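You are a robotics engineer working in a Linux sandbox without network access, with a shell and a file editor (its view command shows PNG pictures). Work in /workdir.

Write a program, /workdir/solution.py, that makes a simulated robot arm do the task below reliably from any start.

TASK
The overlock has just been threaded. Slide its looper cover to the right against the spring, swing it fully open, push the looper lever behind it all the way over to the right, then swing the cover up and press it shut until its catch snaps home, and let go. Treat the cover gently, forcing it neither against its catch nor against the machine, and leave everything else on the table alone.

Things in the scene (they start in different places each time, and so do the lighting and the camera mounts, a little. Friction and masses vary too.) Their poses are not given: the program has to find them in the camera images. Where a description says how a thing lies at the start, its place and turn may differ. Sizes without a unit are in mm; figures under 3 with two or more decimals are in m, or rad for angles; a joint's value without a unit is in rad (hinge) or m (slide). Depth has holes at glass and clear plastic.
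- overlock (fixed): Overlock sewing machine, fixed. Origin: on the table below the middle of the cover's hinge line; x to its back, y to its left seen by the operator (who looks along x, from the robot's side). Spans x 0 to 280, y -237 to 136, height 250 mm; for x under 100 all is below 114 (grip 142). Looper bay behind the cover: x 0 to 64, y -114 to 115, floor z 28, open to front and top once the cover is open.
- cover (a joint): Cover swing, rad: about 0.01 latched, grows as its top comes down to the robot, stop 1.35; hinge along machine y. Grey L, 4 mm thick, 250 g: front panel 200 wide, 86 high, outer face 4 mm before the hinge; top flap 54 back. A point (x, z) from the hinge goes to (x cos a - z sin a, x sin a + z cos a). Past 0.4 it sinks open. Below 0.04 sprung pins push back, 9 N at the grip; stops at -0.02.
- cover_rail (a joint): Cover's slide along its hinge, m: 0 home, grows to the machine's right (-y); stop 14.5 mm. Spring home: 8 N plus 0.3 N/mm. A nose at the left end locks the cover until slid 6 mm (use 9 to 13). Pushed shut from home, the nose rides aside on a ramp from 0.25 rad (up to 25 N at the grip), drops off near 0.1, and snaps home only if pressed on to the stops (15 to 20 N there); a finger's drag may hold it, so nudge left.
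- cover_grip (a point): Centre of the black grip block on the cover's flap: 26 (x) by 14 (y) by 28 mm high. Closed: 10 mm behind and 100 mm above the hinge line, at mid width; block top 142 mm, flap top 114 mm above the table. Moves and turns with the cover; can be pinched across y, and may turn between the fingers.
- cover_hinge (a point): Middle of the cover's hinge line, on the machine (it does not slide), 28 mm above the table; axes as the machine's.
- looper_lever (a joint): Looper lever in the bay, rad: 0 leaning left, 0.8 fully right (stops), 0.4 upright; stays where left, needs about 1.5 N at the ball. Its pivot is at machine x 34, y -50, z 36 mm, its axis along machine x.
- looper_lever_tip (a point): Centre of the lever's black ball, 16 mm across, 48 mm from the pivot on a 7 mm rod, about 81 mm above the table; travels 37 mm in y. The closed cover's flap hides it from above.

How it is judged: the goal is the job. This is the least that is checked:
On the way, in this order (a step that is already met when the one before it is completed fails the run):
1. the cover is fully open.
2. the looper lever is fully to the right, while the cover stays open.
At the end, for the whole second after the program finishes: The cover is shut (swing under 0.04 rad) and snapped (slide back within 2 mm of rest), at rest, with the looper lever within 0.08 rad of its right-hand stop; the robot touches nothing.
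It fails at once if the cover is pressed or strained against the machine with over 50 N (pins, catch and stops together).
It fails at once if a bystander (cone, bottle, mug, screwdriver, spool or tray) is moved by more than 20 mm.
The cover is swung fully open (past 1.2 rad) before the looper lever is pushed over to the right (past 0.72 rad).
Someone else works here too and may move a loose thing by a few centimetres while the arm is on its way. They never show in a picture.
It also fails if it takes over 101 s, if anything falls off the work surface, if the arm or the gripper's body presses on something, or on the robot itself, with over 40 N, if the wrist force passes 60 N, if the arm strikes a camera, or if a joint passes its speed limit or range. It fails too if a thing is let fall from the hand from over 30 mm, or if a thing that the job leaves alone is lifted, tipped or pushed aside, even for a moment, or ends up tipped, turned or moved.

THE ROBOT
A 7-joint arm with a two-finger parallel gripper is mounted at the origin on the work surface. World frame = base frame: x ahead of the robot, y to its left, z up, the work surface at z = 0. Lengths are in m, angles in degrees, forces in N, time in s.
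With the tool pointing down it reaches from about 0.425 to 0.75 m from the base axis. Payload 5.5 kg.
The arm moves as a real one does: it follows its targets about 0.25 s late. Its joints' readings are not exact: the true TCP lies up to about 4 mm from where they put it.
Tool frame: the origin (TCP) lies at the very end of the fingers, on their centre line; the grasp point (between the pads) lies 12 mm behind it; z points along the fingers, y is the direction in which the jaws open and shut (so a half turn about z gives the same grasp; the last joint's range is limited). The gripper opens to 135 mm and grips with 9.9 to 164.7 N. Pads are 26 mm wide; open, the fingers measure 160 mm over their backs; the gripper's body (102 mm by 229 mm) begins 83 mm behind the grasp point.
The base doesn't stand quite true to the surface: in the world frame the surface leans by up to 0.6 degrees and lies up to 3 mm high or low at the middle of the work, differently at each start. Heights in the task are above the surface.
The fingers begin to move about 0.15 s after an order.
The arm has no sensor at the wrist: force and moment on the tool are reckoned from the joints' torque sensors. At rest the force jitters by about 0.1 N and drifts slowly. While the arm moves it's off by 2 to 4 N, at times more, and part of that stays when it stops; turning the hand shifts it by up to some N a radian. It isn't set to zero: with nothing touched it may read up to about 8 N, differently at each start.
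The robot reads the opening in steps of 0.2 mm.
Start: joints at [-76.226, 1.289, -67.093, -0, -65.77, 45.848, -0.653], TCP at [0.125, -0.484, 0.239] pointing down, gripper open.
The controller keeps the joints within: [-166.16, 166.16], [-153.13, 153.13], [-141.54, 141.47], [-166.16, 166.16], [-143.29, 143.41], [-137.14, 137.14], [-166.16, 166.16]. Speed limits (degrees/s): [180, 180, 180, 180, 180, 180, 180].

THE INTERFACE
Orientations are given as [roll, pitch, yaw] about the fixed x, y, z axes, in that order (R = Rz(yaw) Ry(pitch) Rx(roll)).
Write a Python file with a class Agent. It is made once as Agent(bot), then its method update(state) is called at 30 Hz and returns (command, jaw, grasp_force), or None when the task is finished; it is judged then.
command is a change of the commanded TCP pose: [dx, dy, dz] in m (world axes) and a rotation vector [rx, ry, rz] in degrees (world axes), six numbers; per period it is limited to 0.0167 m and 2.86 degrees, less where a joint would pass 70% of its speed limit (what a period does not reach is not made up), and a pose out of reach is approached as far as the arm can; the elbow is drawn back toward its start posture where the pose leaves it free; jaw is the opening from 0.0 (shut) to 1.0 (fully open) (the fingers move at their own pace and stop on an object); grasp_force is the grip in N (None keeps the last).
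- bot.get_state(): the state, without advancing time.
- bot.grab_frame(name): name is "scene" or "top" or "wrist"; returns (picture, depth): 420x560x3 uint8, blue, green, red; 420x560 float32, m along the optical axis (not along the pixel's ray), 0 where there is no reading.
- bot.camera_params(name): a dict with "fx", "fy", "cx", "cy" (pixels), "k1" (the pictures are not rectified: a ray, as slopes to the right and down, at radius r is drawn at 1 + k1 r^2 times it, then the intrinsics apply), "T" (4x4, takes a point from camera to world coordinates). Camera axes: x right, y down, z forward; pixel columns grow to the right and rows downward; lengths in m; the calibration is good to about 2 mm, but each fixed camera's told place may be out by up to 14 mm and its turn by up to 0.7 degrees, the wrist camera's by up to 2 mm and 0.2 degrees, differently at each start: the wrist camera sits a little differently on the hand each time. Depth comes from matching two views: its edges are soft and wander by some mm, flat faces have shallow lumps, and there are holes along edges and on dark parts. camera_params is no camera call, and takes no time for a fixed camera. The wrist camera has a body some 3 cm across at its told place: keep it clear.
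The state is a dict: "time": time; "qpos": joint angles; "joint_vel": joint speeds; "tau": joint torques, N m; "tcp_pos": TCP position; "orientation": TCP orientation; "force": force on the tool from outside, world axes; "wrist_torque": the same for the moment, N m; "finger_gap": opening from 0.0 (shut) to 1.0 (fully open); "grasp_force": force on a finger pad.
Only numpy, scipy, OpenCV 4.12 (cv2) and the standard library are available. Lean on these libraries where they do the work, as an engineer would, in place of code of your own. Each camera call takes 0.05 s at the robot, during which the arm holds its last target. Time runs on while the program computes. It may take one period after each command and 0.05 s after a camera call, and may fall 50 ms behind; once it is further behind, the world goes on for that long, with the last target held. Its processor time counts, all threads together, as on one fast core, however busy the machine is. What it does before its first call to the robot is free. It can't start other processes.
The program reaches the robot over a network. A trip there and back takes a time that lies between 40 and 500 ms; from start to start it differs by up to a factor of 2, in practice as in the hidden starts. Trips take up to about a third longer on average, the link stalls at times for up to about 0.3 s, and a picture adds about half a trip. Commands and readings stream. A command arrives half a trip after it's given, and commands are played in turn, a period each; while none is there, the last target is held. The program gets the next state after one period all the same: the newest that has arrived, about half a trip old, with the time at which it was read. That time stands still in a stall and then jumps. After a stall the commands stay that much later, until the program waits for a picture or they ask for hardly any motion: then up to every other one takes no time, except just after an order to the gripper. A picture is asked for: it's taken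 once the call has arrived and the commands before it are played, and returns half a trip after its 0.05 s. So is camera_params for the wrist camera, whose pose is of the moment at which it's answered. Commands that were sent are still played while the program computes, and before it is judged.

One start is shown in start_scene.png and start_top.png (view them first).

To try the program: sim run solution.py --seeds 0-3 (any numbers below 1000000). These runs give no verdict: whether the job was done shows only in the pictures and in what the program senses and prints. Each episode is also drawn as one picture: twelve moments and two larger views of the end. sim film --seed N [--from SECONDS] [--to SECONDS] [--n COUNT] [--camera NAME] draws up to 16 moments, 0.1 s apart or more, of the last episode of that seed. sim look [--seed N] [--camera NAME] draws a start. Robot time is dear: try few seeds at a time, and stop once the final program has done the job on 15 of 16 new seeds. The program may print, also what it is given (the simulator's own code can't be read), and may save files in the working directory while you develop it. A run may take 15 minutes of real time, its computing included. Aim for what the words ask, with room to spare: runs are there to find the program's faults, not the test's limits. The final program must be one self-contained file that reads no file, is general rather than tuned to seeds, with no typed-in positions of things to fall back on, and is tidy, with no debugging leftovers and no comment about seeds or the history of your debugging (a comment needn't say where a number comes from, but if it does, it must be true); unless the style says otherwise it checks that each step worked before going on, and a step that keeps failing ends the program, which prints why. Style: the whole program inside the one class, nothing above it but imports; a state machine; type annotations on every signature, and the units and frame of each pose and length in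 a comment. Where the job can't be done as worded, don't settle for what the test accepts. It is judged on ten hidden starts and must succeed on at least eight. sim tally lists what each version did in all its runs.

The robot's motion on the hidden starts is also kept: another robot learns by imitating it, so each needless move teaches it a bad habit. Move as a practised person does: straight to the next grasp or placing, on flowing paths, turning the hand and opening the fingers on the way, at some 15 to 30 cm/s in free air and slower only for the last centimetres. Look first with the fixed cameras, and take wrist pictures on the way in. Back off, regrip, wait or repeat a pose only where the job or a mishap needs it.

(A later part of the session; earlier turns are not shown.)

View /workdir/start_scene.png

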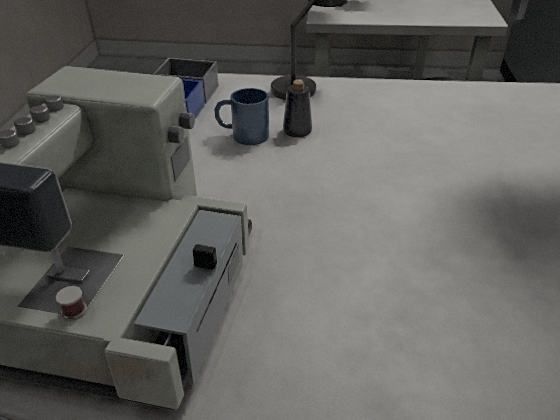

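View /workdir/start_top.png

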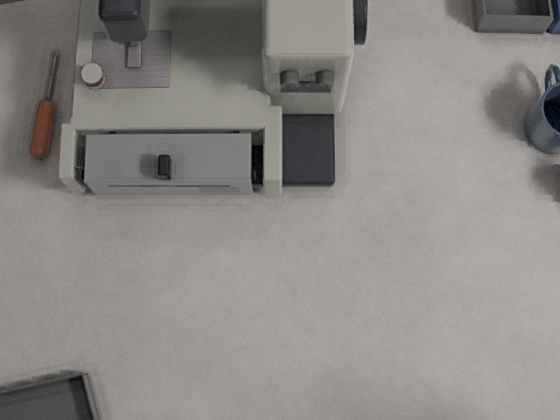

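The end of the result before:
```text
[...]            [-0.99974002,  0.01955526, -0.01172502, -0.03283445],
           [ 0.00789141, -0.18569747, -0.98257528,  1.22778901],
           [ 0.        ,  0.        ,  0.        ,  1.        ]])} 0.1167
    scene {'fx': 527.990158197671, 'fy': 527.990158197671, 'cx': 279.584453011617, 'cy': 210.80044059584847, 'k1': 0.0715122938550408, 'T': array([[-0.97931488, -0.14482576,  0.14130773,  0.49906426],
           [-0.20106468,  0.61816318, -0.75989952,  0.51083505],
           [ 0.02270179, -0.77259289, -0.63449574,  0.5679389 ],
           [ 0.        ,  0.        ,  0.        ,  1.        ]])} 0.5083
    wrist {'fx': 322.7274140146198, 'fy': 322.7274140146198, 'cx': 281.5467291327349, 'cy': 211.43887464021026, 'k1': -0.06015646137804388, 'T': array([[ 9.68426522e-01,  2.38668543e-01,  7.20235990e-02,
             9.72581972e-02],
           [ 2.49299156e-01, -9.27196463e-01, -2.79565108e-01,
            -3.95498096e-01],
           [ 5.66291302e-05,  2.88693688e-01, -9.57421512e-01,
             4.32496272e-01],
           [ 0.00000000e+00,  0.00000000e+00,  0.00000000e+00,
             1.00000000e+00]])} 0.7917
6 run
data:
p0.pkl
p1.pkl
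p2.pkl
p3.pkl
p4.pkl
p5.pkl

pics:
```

```bash
cd /workdir; cat > ut.py <<'E'
import numpy as np, cv2, pickle
from scipy.spatial.transform import Rotation as Ro
def cloud(dep,p):
    v,u=np.mgrid[:420,:560].astype(np.float64)
    K=np.array([[p['fx'],0,p['cx']],[0,p['fy'],p['cy']],[0,0,1]])
    xy=cv2.undistortPointsIter(np.stack([u,v],-1).reshape(-1,1,2),K,np.array([p['k1'],0,0,0]),None,None,(1,20,0)).reshape(420,560,2)
    P=np.dstack([xy*dep[...,None],dep]); return P@p['T'][:3,:3].T+p['T'][:3,3]
def hm(z,lo,hi,valid):
    im=cv2.applyColorMap(np.clip((z-lo)/(hi-lo)*255,0,255).astype(np.uint8),cv2.COLORMAP_TURBO); im[~valid]=0; return im
E
cat > v.py <<'E'
from ut import *
rows=[]
for i in range(6):
    d=pickle.load(open(f'data/p{i}.pkl','rb')); r=[]
    for n in('top','scene'):
        im,dep,p=d[n]; W=cloud(dep,p); r+=[im,hm(W[...,2],0,.16,dep>0)]
    rows.append(np.hstack(r))
cv2.imwrite('a.png',np.vstack(rows[:3]));cv2.imwrite('b.png',np.vstack(rows[3:]))
st=d['state'];R=Ro.from_euler('xyz',st['orientation'],degrees=True).as_matrix();T=d['wrist'][2]['T']
print(R.T@T[:3,:3],R.T@(T[:3,3]-st['tcp_pos']))
im,dep,p=d['wrist'];cv2.imwrite('c.png',np.hstack([im,hm(dep,0,.6,dep>0)]))
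E
python3 v.py
```

View /workdir/a.png

View /workdir/b.png

View /workdir/c.png

```text
[[ 1.22774111e-04 -9.57044399e-01 -2.89941378e-01]
 [ 9.99999992e-01  1.23888709e-04  1.45102233e-05]
 [ 2.20335352e-05 -2.89941377e-01  9.57044407e-01]] [ 0.09263538 -0.00435733 -0.19441316]
```

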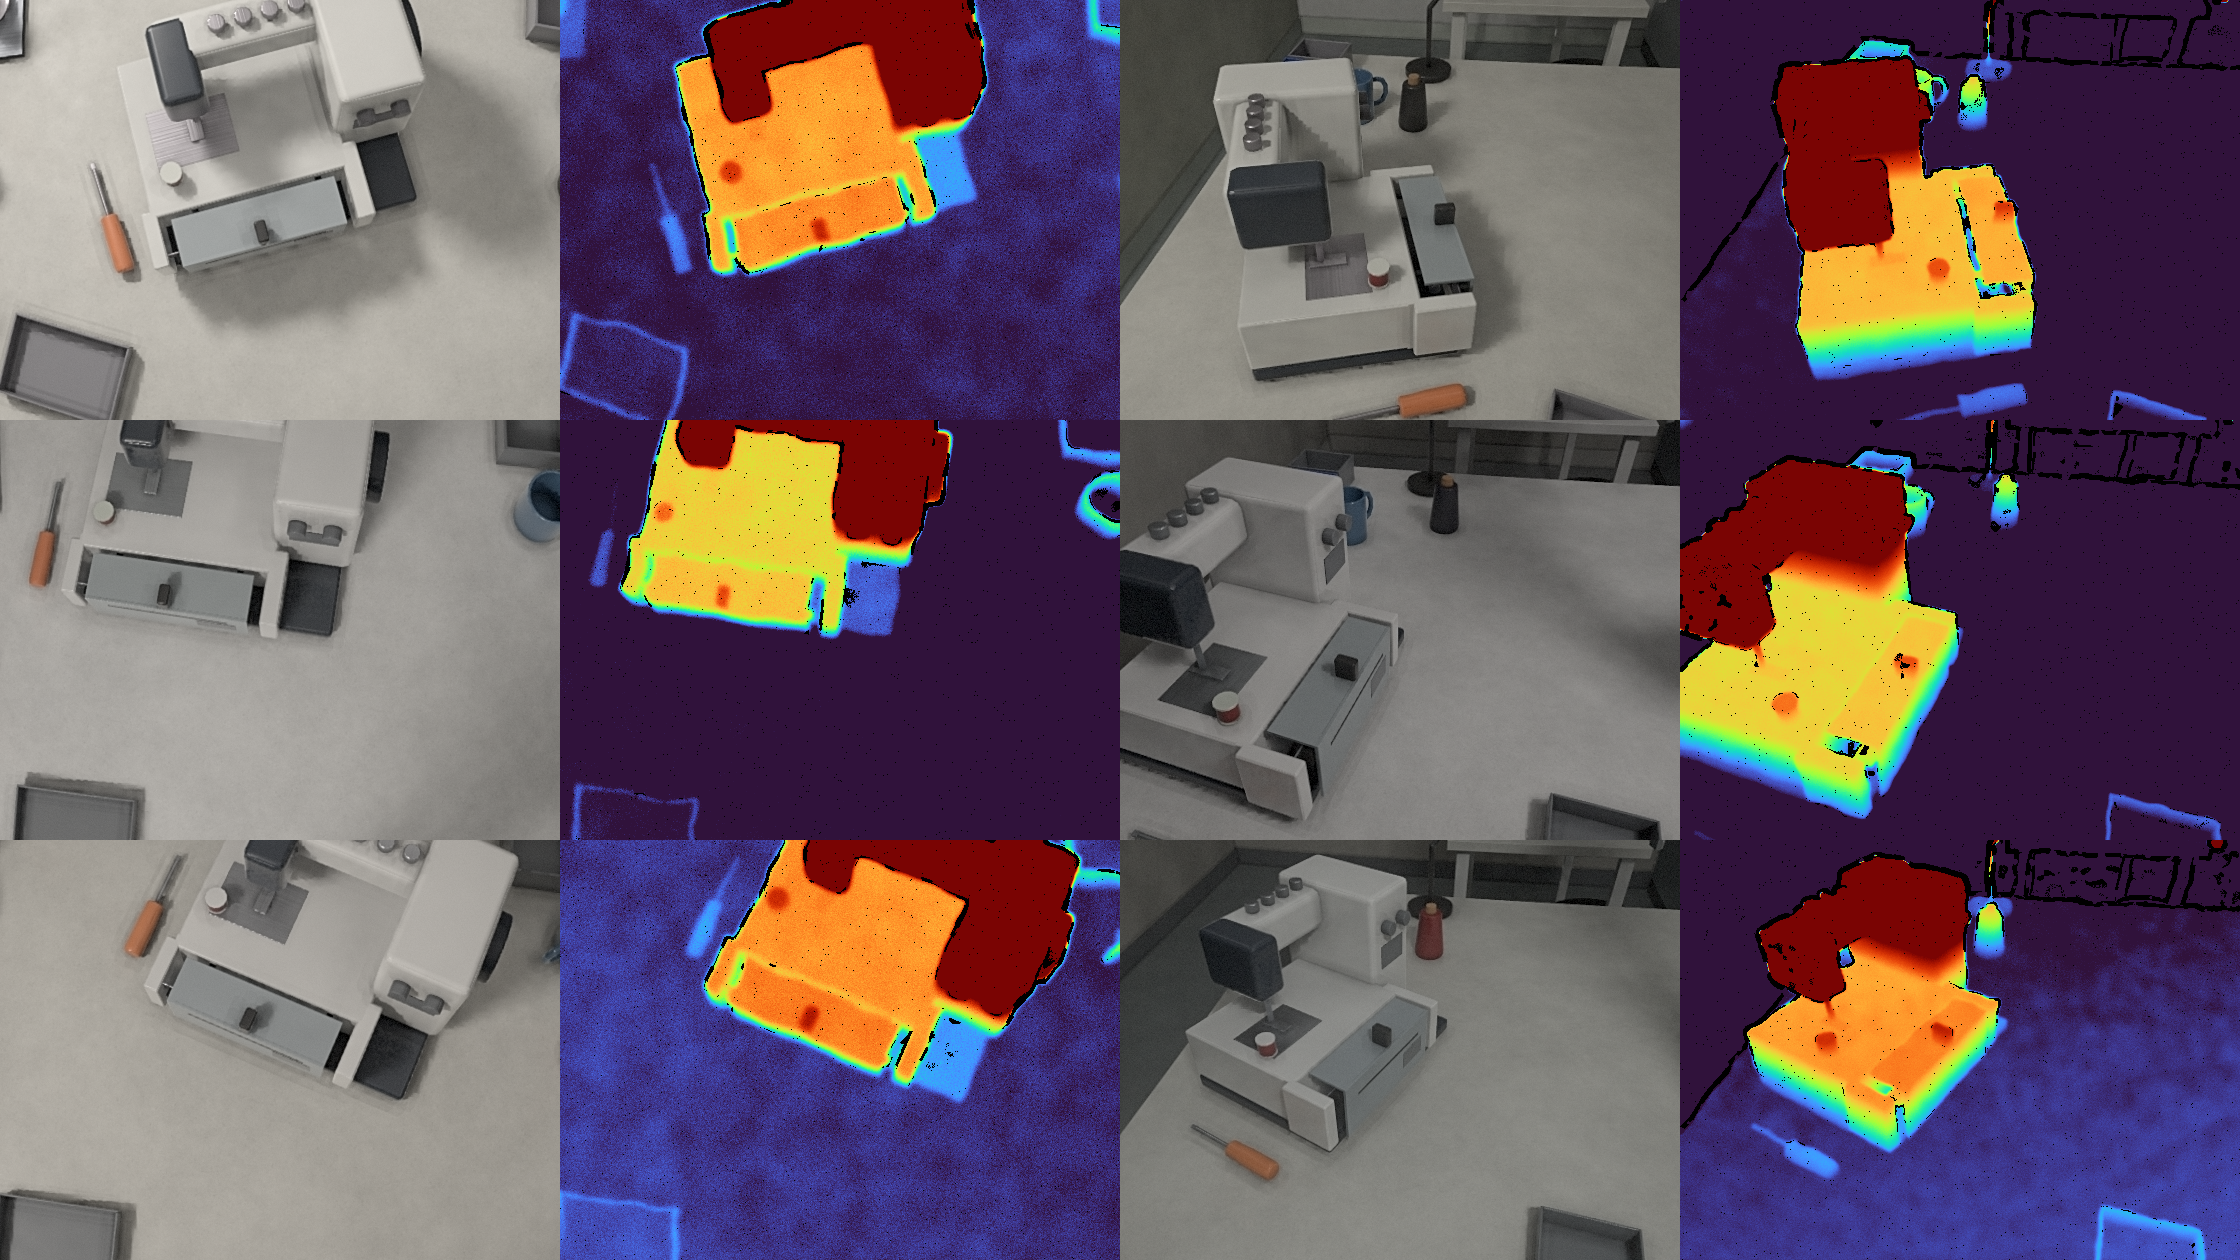

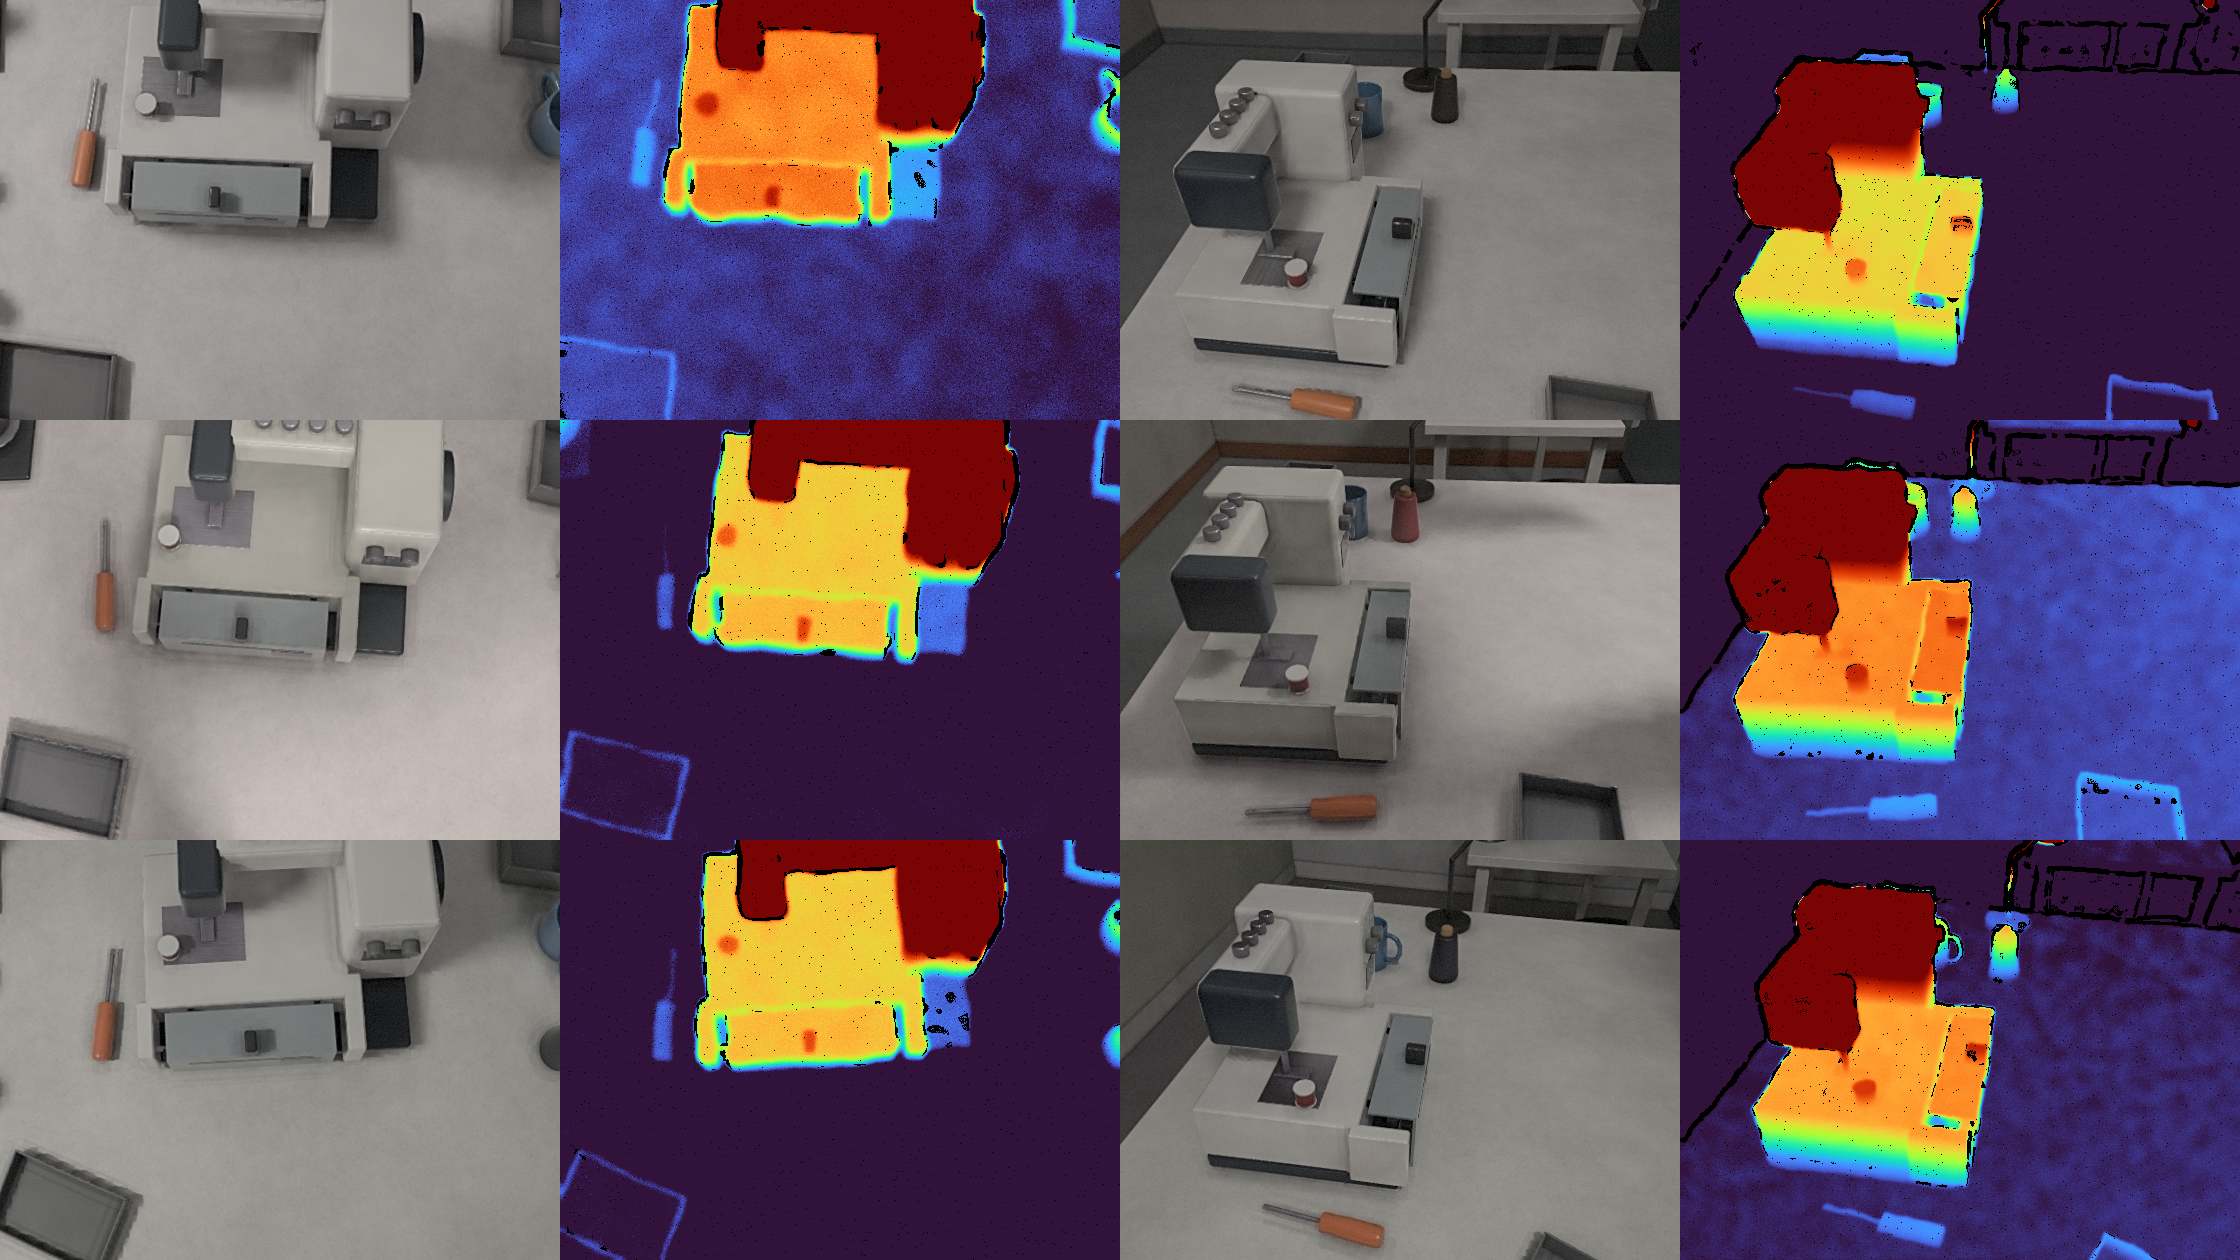

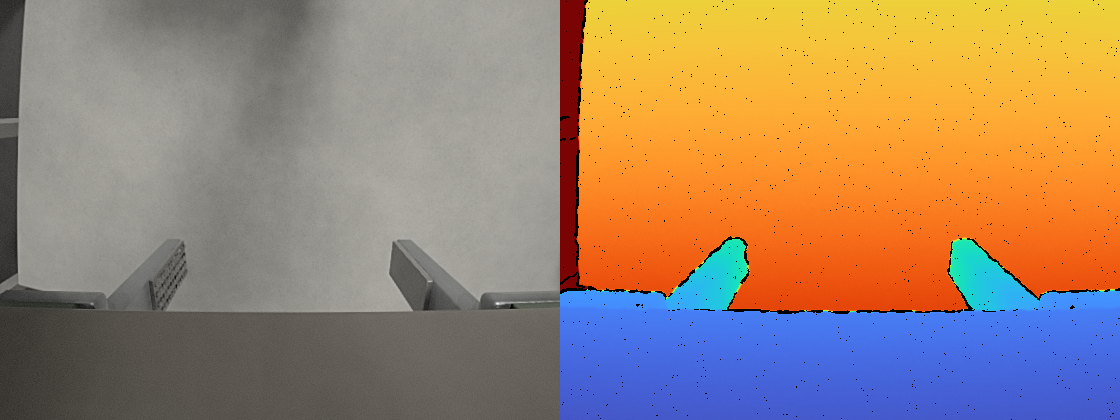

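```bash
cd /workdir; cat > v2.py <<'E'
from ut import *
import time
out=[];fs=[]
for i in range(6):
    d=pickle.load(open(f'data/p{i}.pkl','rb'))
    im,dep,p=d['top']; W=cloud(dep,p); ok=dep>0
    P=W[ok][::20]; z0=np.percentile(P[:,2],30); c=np.array([0,0,z0])
    for tol in (.015,.008,.005):
        A=np.c_[P[:,:2],np.ones(len(P))]; m=abs(A@c-P[:,2])<tol; c=np.linalg.lstsq(A[m],P[m,2],rcond=None)[0]
    H=W[...,2]-W[...,:2]@c[:2]-c[2]
    g=cv2.cvtColor(im,cv2.COLOR_BGR2GRAY)
    m=(ok&(H>.124)&(H<.16)).astype(np.uint8); m=cv2.morphologyEx(m,cv2.MORPH_OPEN,np.ones((3,3)))
    n,l,s,ce=cv2.connectedComponentsWithStats(m)
    print(i,c.round(4))
    for k in range(1,n):
        if s[k,4]>40: print('   ',s[k,4],W[l==k].mean(0).round(3),np.median(g[l==k]),np.percentile(H[l==k],90).round(3))
    fs.append(cv2.resize(d['wrist'][0][220:320,130:450],None,fx=4,fy=4,interpolation=cv2.INTER_CUBIC))
cv2.imwrite('c.png',np.vstack(fs[:4]))
E
python3 v2.py
```

View /workdir/c.png

```text
0 [ 0.0067 -0.004  -0.0007]
    519 [ 0.685 -0.082  0.146] 140.0 0.156
    64 [0.664 0.059 0.144] 85.0 0.157
    70 [ 0.656 -0.149  0.148] 71.5 0.157
    338 [0.591 0.1   0.136] 206.0 0.138
    315 [ 0.524 -0.006  0.138] 76.0 0.143
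1 [-0.011   0.0099 -0.0031]
    47 [0.772 0.104 0.13 ] 90.0 0.156
    43 [0.771 0.146 0.13 ] 93.0 0.155
    46 [0.768 0.126 0.13 ] 78.0 0.154
    242 [0.716 0.185 0.123] 159.0 0.136
    158 [ 0.674 -0.031  0.13 ] 151.0 0.155
    168 [ 0.663 -0.069  0.131] 107.5 0.156
    90 [ 0.659 -0.104  0.131] 155.0 0.156
    285 [0.607 0.112 0.127] 55.0 0.142
2 [-0.0034  0.0076  0.0093]
    56 [ 0.781 -0.131  0.146] 141.5 0.156
    80 [ 0.764 -0.034  0.148] 88.0 0.156
    335 [0.755 0.022 0.139] 173.0 0.137
    114 [ 0.639 -0.167  0.146] 160.5 0.155
    215 [ 0.621 -0.203  0.147] 91.0 0.156
    374 [ 0.608 -0.015  0.143] 58.0 0.143
    87 [ 0.607 -0.236  0.146] 157.0 0.154
3 [0.0055 0.0107 0.0043]
    42 [ 0.79  -0.083  0.148] 59.5 0.155
    114 [0.746 0.058 0.149] 72.0 0.155
    366 [0.702 0.116 0.142] 166.0 0.138
    235 [ 0.68  -0.099  0.148] 114.0 0.155
    125 [ 0.675 -0.141  0.15 ] 52.0 0.158
    254 [0.59  0.034 0.143] 58.5 0.141
4 [-0.0104 -0.0005 -0.0004]
    46 [0.711 0.061 0.133] 88.0 0.153
    315 [0.666 0.117 0.125] 177.0 0.137
    237 [ 0.655 -0.112  0.134] 139.0 0.155
    125 [ 0.65  -0.157  0.137] 102.0 0.157
    318 [0.562 0.014 0.129] 57.0 0.142
5 [-0.0011  0.0101 -0.0069]
    113 [ 0.758 -0.117  0.132] 131.0 0.156
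    357 [ 0.681 -0.128  0.132] 140.0 0.154
    272 [0.688 0.084 0.126] 158.0 0.137
    162 [ 0.664 -0.183  0.133] 63.0 0.157
    272 [ 0.569 -0.011  0.128] 50.0 0.141
```

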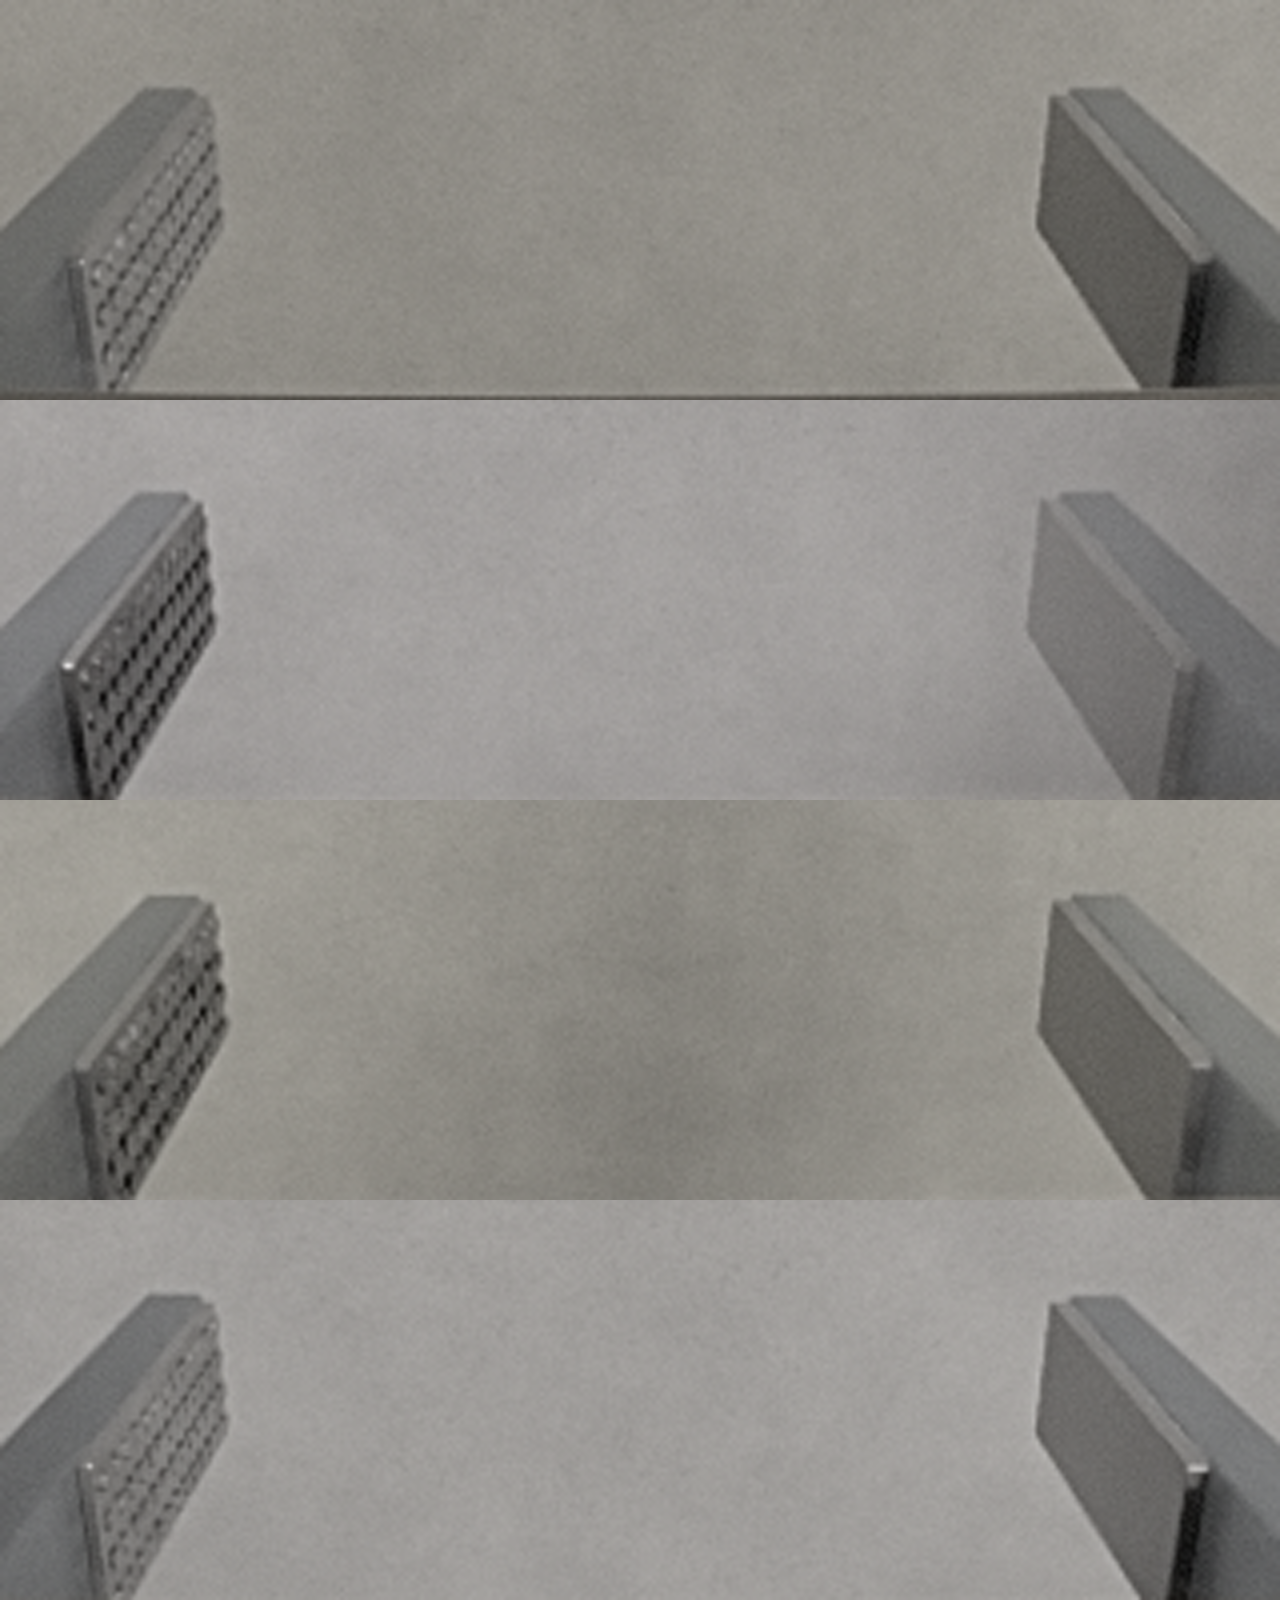

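```bash
cd /workdir; cat > probe2.py <<'E'
import numpy as np, pickle, os, cv2
from scipy.spatial.transform import Rotation as Ro
def cloud(dep,p):
    v,u=np.mgrid[:420,:560].astype(np.float64)
    x=(u-p['cx'])/p['fx'];y=(v-p['cy'])/p['fy'];r2=x*x+y*y;s=np.ones_like(x)
    for _ in range(6): s=1/(1+p['k1']*r2*s*s)
    P=np.dstack([x*s*dep,y*s*dep,dep]); return P@p['T'][:3,:3].T+p['T'][:3,3]
def proj(P,p):
    c=(P-p['T'][:3,3])@p['T'][:3,:3]; xy=c[...,:2]/c[...,2:]; xy=xy*(1+p['k1']*(xy**2).sum(-1,keepdims=True)); return xy*[p['fx'],p['fy']]+[p['cx'],p['cy']]
def coarse(im,dep,p):
    W=cloud(dep,p); ok=dep>0
    P=W[ok][::20]; c=np.array([0,0,np.percentile(P[:,2],30)]);A=np.c_[P[:,:2],np.ones(len(P))]
    for tol in (.015,.008,.005):
        m=abs(A@c-P[:,2])<tol; c=np.linalg.lstsq(A[m],P[m,2],rcond=None)[0]
    H=W[...,2]-W[...,:2]@c[:2]-c[2]
    m=(ok&(H>.124)&(H<.16)).astype(np.uint8); m=cv2.morphologyEx(m,cv2.MORPH_OPEN,np.ones((3,3)))
    n,l,s,ce=cv2.connectedComponentsWithStats(m)
    M=np.array([(x,y,h) for x,h in((-.05,0),(-.03,0),(-.016,0),(.004,.114),(.02,.114),(.04,.114),(.08,.108)) for y in np.arange(-.09,.091,.01) if abs(y)>.015])
    yaws=np.radians(np.arange(-90,90,1.));R=Ro.from_euler('z',yaws).as_matrix();best=(9,)
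    for k in range(1,n):
        if s[k,4]<40: continue
        g=W[l==k].mean(0); g[2]=g[:2]@c[:2]+c[2]
        uv=np.rint(proj((M-[.009,0,0])@R.transpose(0,2,1)+g,p)).astype(int).clip(0,[559,419])
        e=np.minimum(abs(H[uv[...,1],uv[...,0]]-M[:,2]),.03).mean(1); j=e.argmin()
        if e[j]<best[0]: best=(e[j],g-R[j]@[.009,0,0],yaws[j])
    return best
class Agent:
    def __init__(s,bot):
        s.bot=bot; s.d={'log':[]}; s.g=s.run(); s.st=bot.get_state()
        s.p=s.st['tcp_pos'].copy(); s.R=Ro.from_euler('xyz',s.st['orientation'],degrees=True)
    def shot(s,n,key):
        s.d[key]=(*s.bot.grab_frame(n),s.bot.camera_params(n)); s.d[key+'_st']=s.bot.get_state()
    def go(s,p,R,T,jaw,via=None):
        p0,R0=s.p.copy(),s.R; rv=(R*R0.inv()).as_rotvec(); N=int(T*30)
        via=(p0+p)/2 if via is None else via
        for i in range(1,N+1):
            u=i/N;u=u*u*(3-2*u);q=(1-u)**2*p0+2*u*(1-u)*via+u*u*p;Rq=Ro.from_rotvec(rv*u)*R0
            c=np.r_[q-s.p,(Rq*s.R.inv()).as_rotvec(degrees=True)];s.p,s.R=q,Rq
            yield c,jaw,None
    def run(s):
        s.shot('top','top'); s.shot('wrist','w0'); e,o,yaw=coarse(*s.d['top']); print(e,o,np.degrees(yaw)); s.d['coarse']=(o,yaw)
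        Rm=Ro.from_euler('z',yaw); ori=lambda t:Rm*Ro.from_euler('y',-t,degrees=True)*Ro.from_euler('y',180,degrees=True)
        w=lambda *a:o+Rm.apply(a)
        yield from s.go(w(0.005,0,.185),ori(0),3,.33,np.array([.45,-.35,.26]))
        yield from s.go(s.p,s.R,1,.33); s.shot('wrist','w1')
        yield from s.go(w(-.1,0,.06),ori(0),1.5,.33,w(-.1,0,.2))
        yield from s.go(s.p,s.R,.8,.33); print(s.st['tcp_pos']-s.p,s.st['qpos'].round(1))
        yield from s.go(s.p,ori(25),1.5,.33)
        yield from s.go(s.p,s.R,.8,0); print(s.st['tcp_pos']-s.p,s.st['qpos'].round(1),s.st['orientation'])
        s.shot('scene','s2')
        pickle.dump(s.d,open(f"data/q{len([f for f in os.listdir('data') if f[0]=='q'])}.pkl",'wb'))
    def update(s,st):
        s.st=st; s.d['log'].append((st,s.p.copy(),s.R.as_quat())); return next(s.g,None)
E
sim run probe2.py --seeds 0-2; ls pics
```

```text
seed 0: ran (11.12 s)
  peaks (forces smoothed over 0.04 s; joint_speed as a share of its limit): {'wrist_N': 1.44, 'joint_speed': 0.21}
  printed:
    0.0021021181357608336 [ 0.60045744 -0.01093284  0.00708067] -27.0
    [ 0.00056962 -0.00067051  0.00213917] [  3.2   3.3 -85.3  -0.1 -61.1  30.1  30.2]
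    [ 1.66152677e-05 -3.51586822e-04  4.88207867e-04] [  23.1  -21.1 -113.4  -20.   -62.    10.1   53.7] [179.9981211   25.04528903 152.98944345]
seed 1: ran (11.02 s)
  peaks (forces smoothed over 0.04 s; joint_speed as a share of its limit): {'wrist_N': 1.38, 'joint_speed': 0.25}
  printed:
    0.0020667729018978612 [ 0.5983171   0.11420863 -0.00867012] -12.000000000000002
    [ 0.00035151 -0.00068951  0.00137771] [ 14.5   4.8 -85.8  -0.1 -60.1  29.1  26.5]
    [-0.0001391  -0.00051924  0.00043493] [  32.4  -21.2 -115.3  -18.6  -60.7    7.7   48.6] [-179.98780268   25.04714267  167.98966984]
seed 2: ran (11.3 s)
  peaks (forces smoothed over 0.04 s; joint_speed as a share of its limit): {'wrist_N': 1.38, 'joint_speed': 0.22}
  printed:
    0.00204510951627945 [0.58153549 0.0350655  0.00790286] -6.000000000000001
    [ 0.0001959  -0.00012446  0.00129074] [  4.7  -1.2 -89.6   0.  -63.   28.5  10.7]
    [ 3.74246220e-06 -3.73276887e-04  5.26707659e-04] [  14.1  -33.8 -120.8   -9.   -65.     4.4   21.5] [-179.99849475   25.0610031   173.99320717]
seed 0 drawn, picture: /workdir/pics/film_9_0.png
seed 1 drawn, picture: /workdir/pics/film_9_1.png
seed 2 drawn, picture: /workdir/pics/film_9_2.png
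3 run
film_9_0.png
film_9_1.png
film_9_2.png
```

View /workdir/pics/film_9_0.png

```bash
cd /workdir; ls data; cat > v3.py <<'E'
from ut import *
import glob
rows=[]
for f in sorted(glob.glob('data/q*.pkl')):
    d=pickle.load(open(f,'rb')); im,dep,p=d['w1']; W=cloud(dep,p)
    rows.append(cv2.resize(np.hstack([im[:320],hm(W[...,2],0.08,.16,dep>0)[:320]]),None,fx=1.7,fy=1.7,interpolation=cv2.INTER_CUBIC))
    L=d['log']
    for i in list(range(0,len(L),8)):
        st,pp,q=L[i]
        if f.endswith('0.pkl'): print(i,round(st['time'],2),((st['tcp_pos']-pp)*1000).round(1),st['force'].round(1),round(st['finger_gap'],3))
cv2.imwrite('a.png',np.vstack(rows))
E
python3 v3.py
```

View /workdir/a.png

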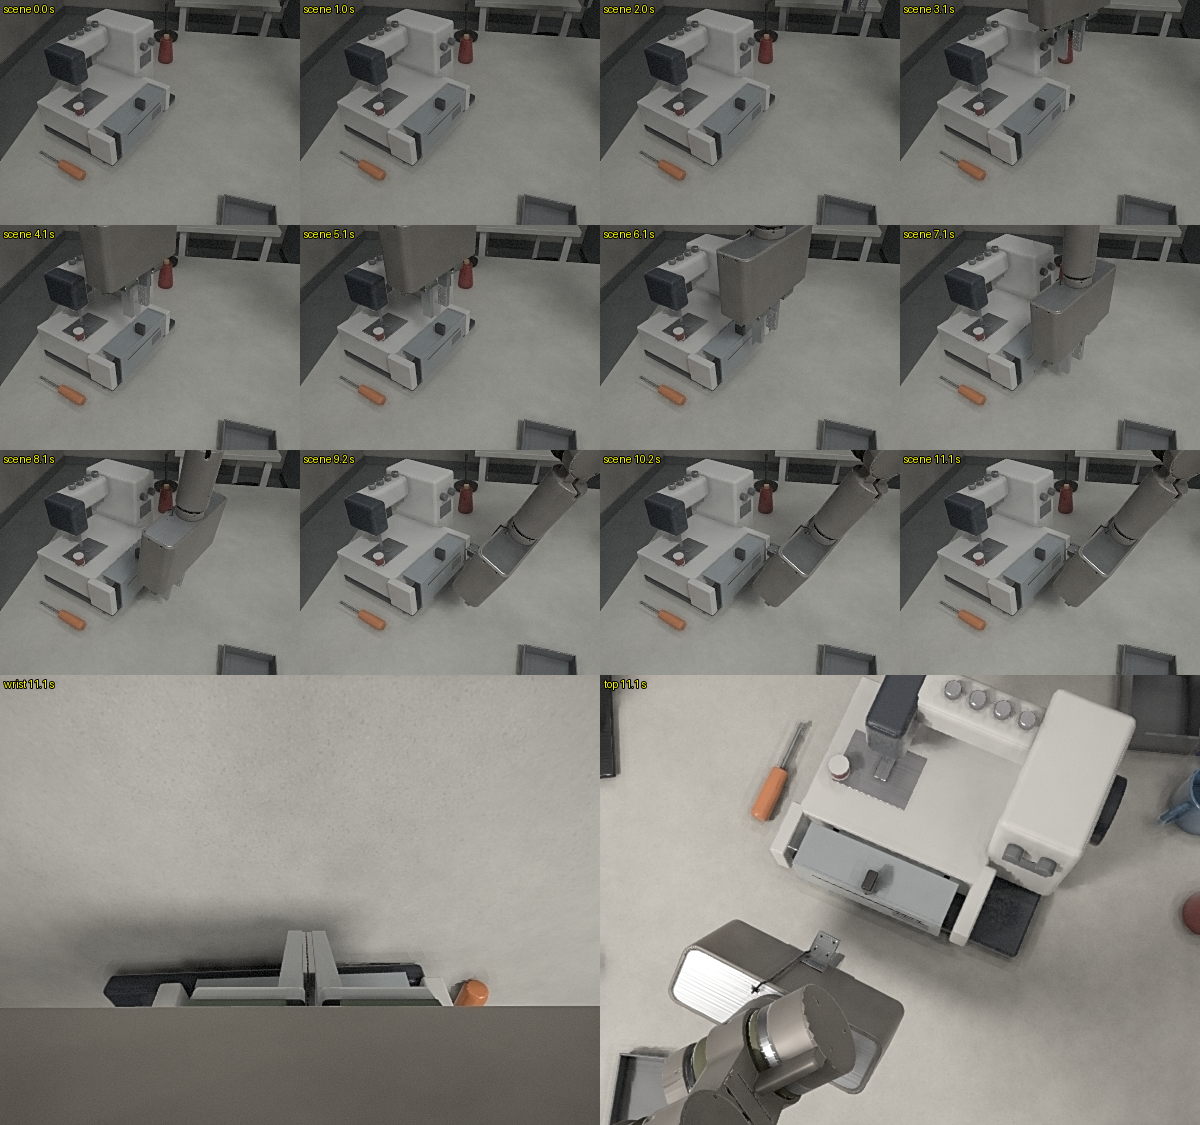

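```text
p0.pkl
p1.pkl
p2.pkl
p3.pkl
p4.pkl
p5.pkl
q0.pkl
q1.pkl
q2.pkl
0 0.0 [0. 0. 0.] [ 0.1 -3.8 -1.3] 1.0
8 0.76 [-14.4  -6.1  -0.9] [ 0.  -3.7 -1.4] 1.0
16 1.02 [-44.1 -22.2  -2.7] [-0.6 -3.6 -1.3] 0.666
24 1.3 [-66.9 -39.   -1.2] [-0.4 -3.  -0.3] 0.34
32 1.57 [-83.4 -59.1   1.1] [ 0.6 -3.3 -2. ] 0.33
40 1.83 [-92.4 -83.5   5.2] [ 0.4 -3.2 -1.4] 0.33
48 2.1 [ -91.3 -105.4   10.4] [ 1.8 -2.1 -2. ] 0.33
56 2.37 [ -85.1 -119.4   18.8] [ 1.7 -1.1 -1.3] 0.33
64 2.62 [ -76.6 -127.6   19.2] [ 1.8  0.4 -0.9] 0.33
72 2.89 [ -59.2 -121.9   20.2] [ 2.   1.  -1.3] 0.33
80 3.17 [-38.5 -96.7  17.6] [ 2.4  1.6 -1.5] 0.33
88 3.43 [-21.4 -56.8  11.4] [ 3.7  2.2 -1.1] 0.33
96 3.7 [ -5.9 -14.6   3.8] [ 2.9  3.1 -2.7] 0.33
104 3.96 [-1.  -2.3  1. ] [ 2.6  2.4 -0.7] 0.33
112 4.22 [-0.1 -0.5  0.6] [ 2.2  2.4 -2.2] 0.33
120 4.49 [-0.  -0.1  0.5] [ 1.8  2.3 -2.2] 0.33
128 5.1 [16.4 -3.4 -0.9] [ 2.   2.5 -1.8] 0.33
136 5.37 [39.3 -8.3  5.2] [ 3.2  2.7 -0.7] 0.33
144 5.63 [42.5 -8.7 28.9] [ 3.2  1.9 -0.5] 0.33
152 5.88 [29.4 -5.8 56.2] [ 2.3  3.4 -0.7] 0.33
160 6.17 [10.4 -1.9 57.2] [ 2.4  1.7 -0.2] 0.33
168 6.42 [-1.  -1.  25.6] [ 2.5  3.5 -2.2] 0.33
176 6.7 [ 0.6 -0.7  6.7] [ 1.8  2.5 -0.7] 0.33
184 6.97 [ 0.8 -0.6  2.8] [ 4.   3.1 -0.5] 0.33
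192 7.22 [ 0.3 -0.7  1. ] [ 2.7  1.9 -0.9] 0.33
200 7.49 [-0.8 -0.2 -1.3] [2.5 3.1 0.2] 0.33
208 7.77 [-0.1 -0.  -1.5] [3.1 2.7 0. ] 0.33
216 8.02 [ 1.7  0.7 -0.3] [ 2.9  2.3 -0.9] 0.33
224 8.3 [ 1.6  1.  -0.1] [1.6 1.8 0.1] 0.33
232 8.56 [1.4 1.  0. ] [0.7 2.9 0.6] 0.33
240 8.83 [1.3 0.7 0.4] [-0.1  2.9  0.7] 0.33
248 9.09 [0.4 0.1 0.5] [1.  2.7 0.1] 0.12
256 9.36 [-0.1 -0.4  0.5] [0.6 3.3 0.7] 0.003
```

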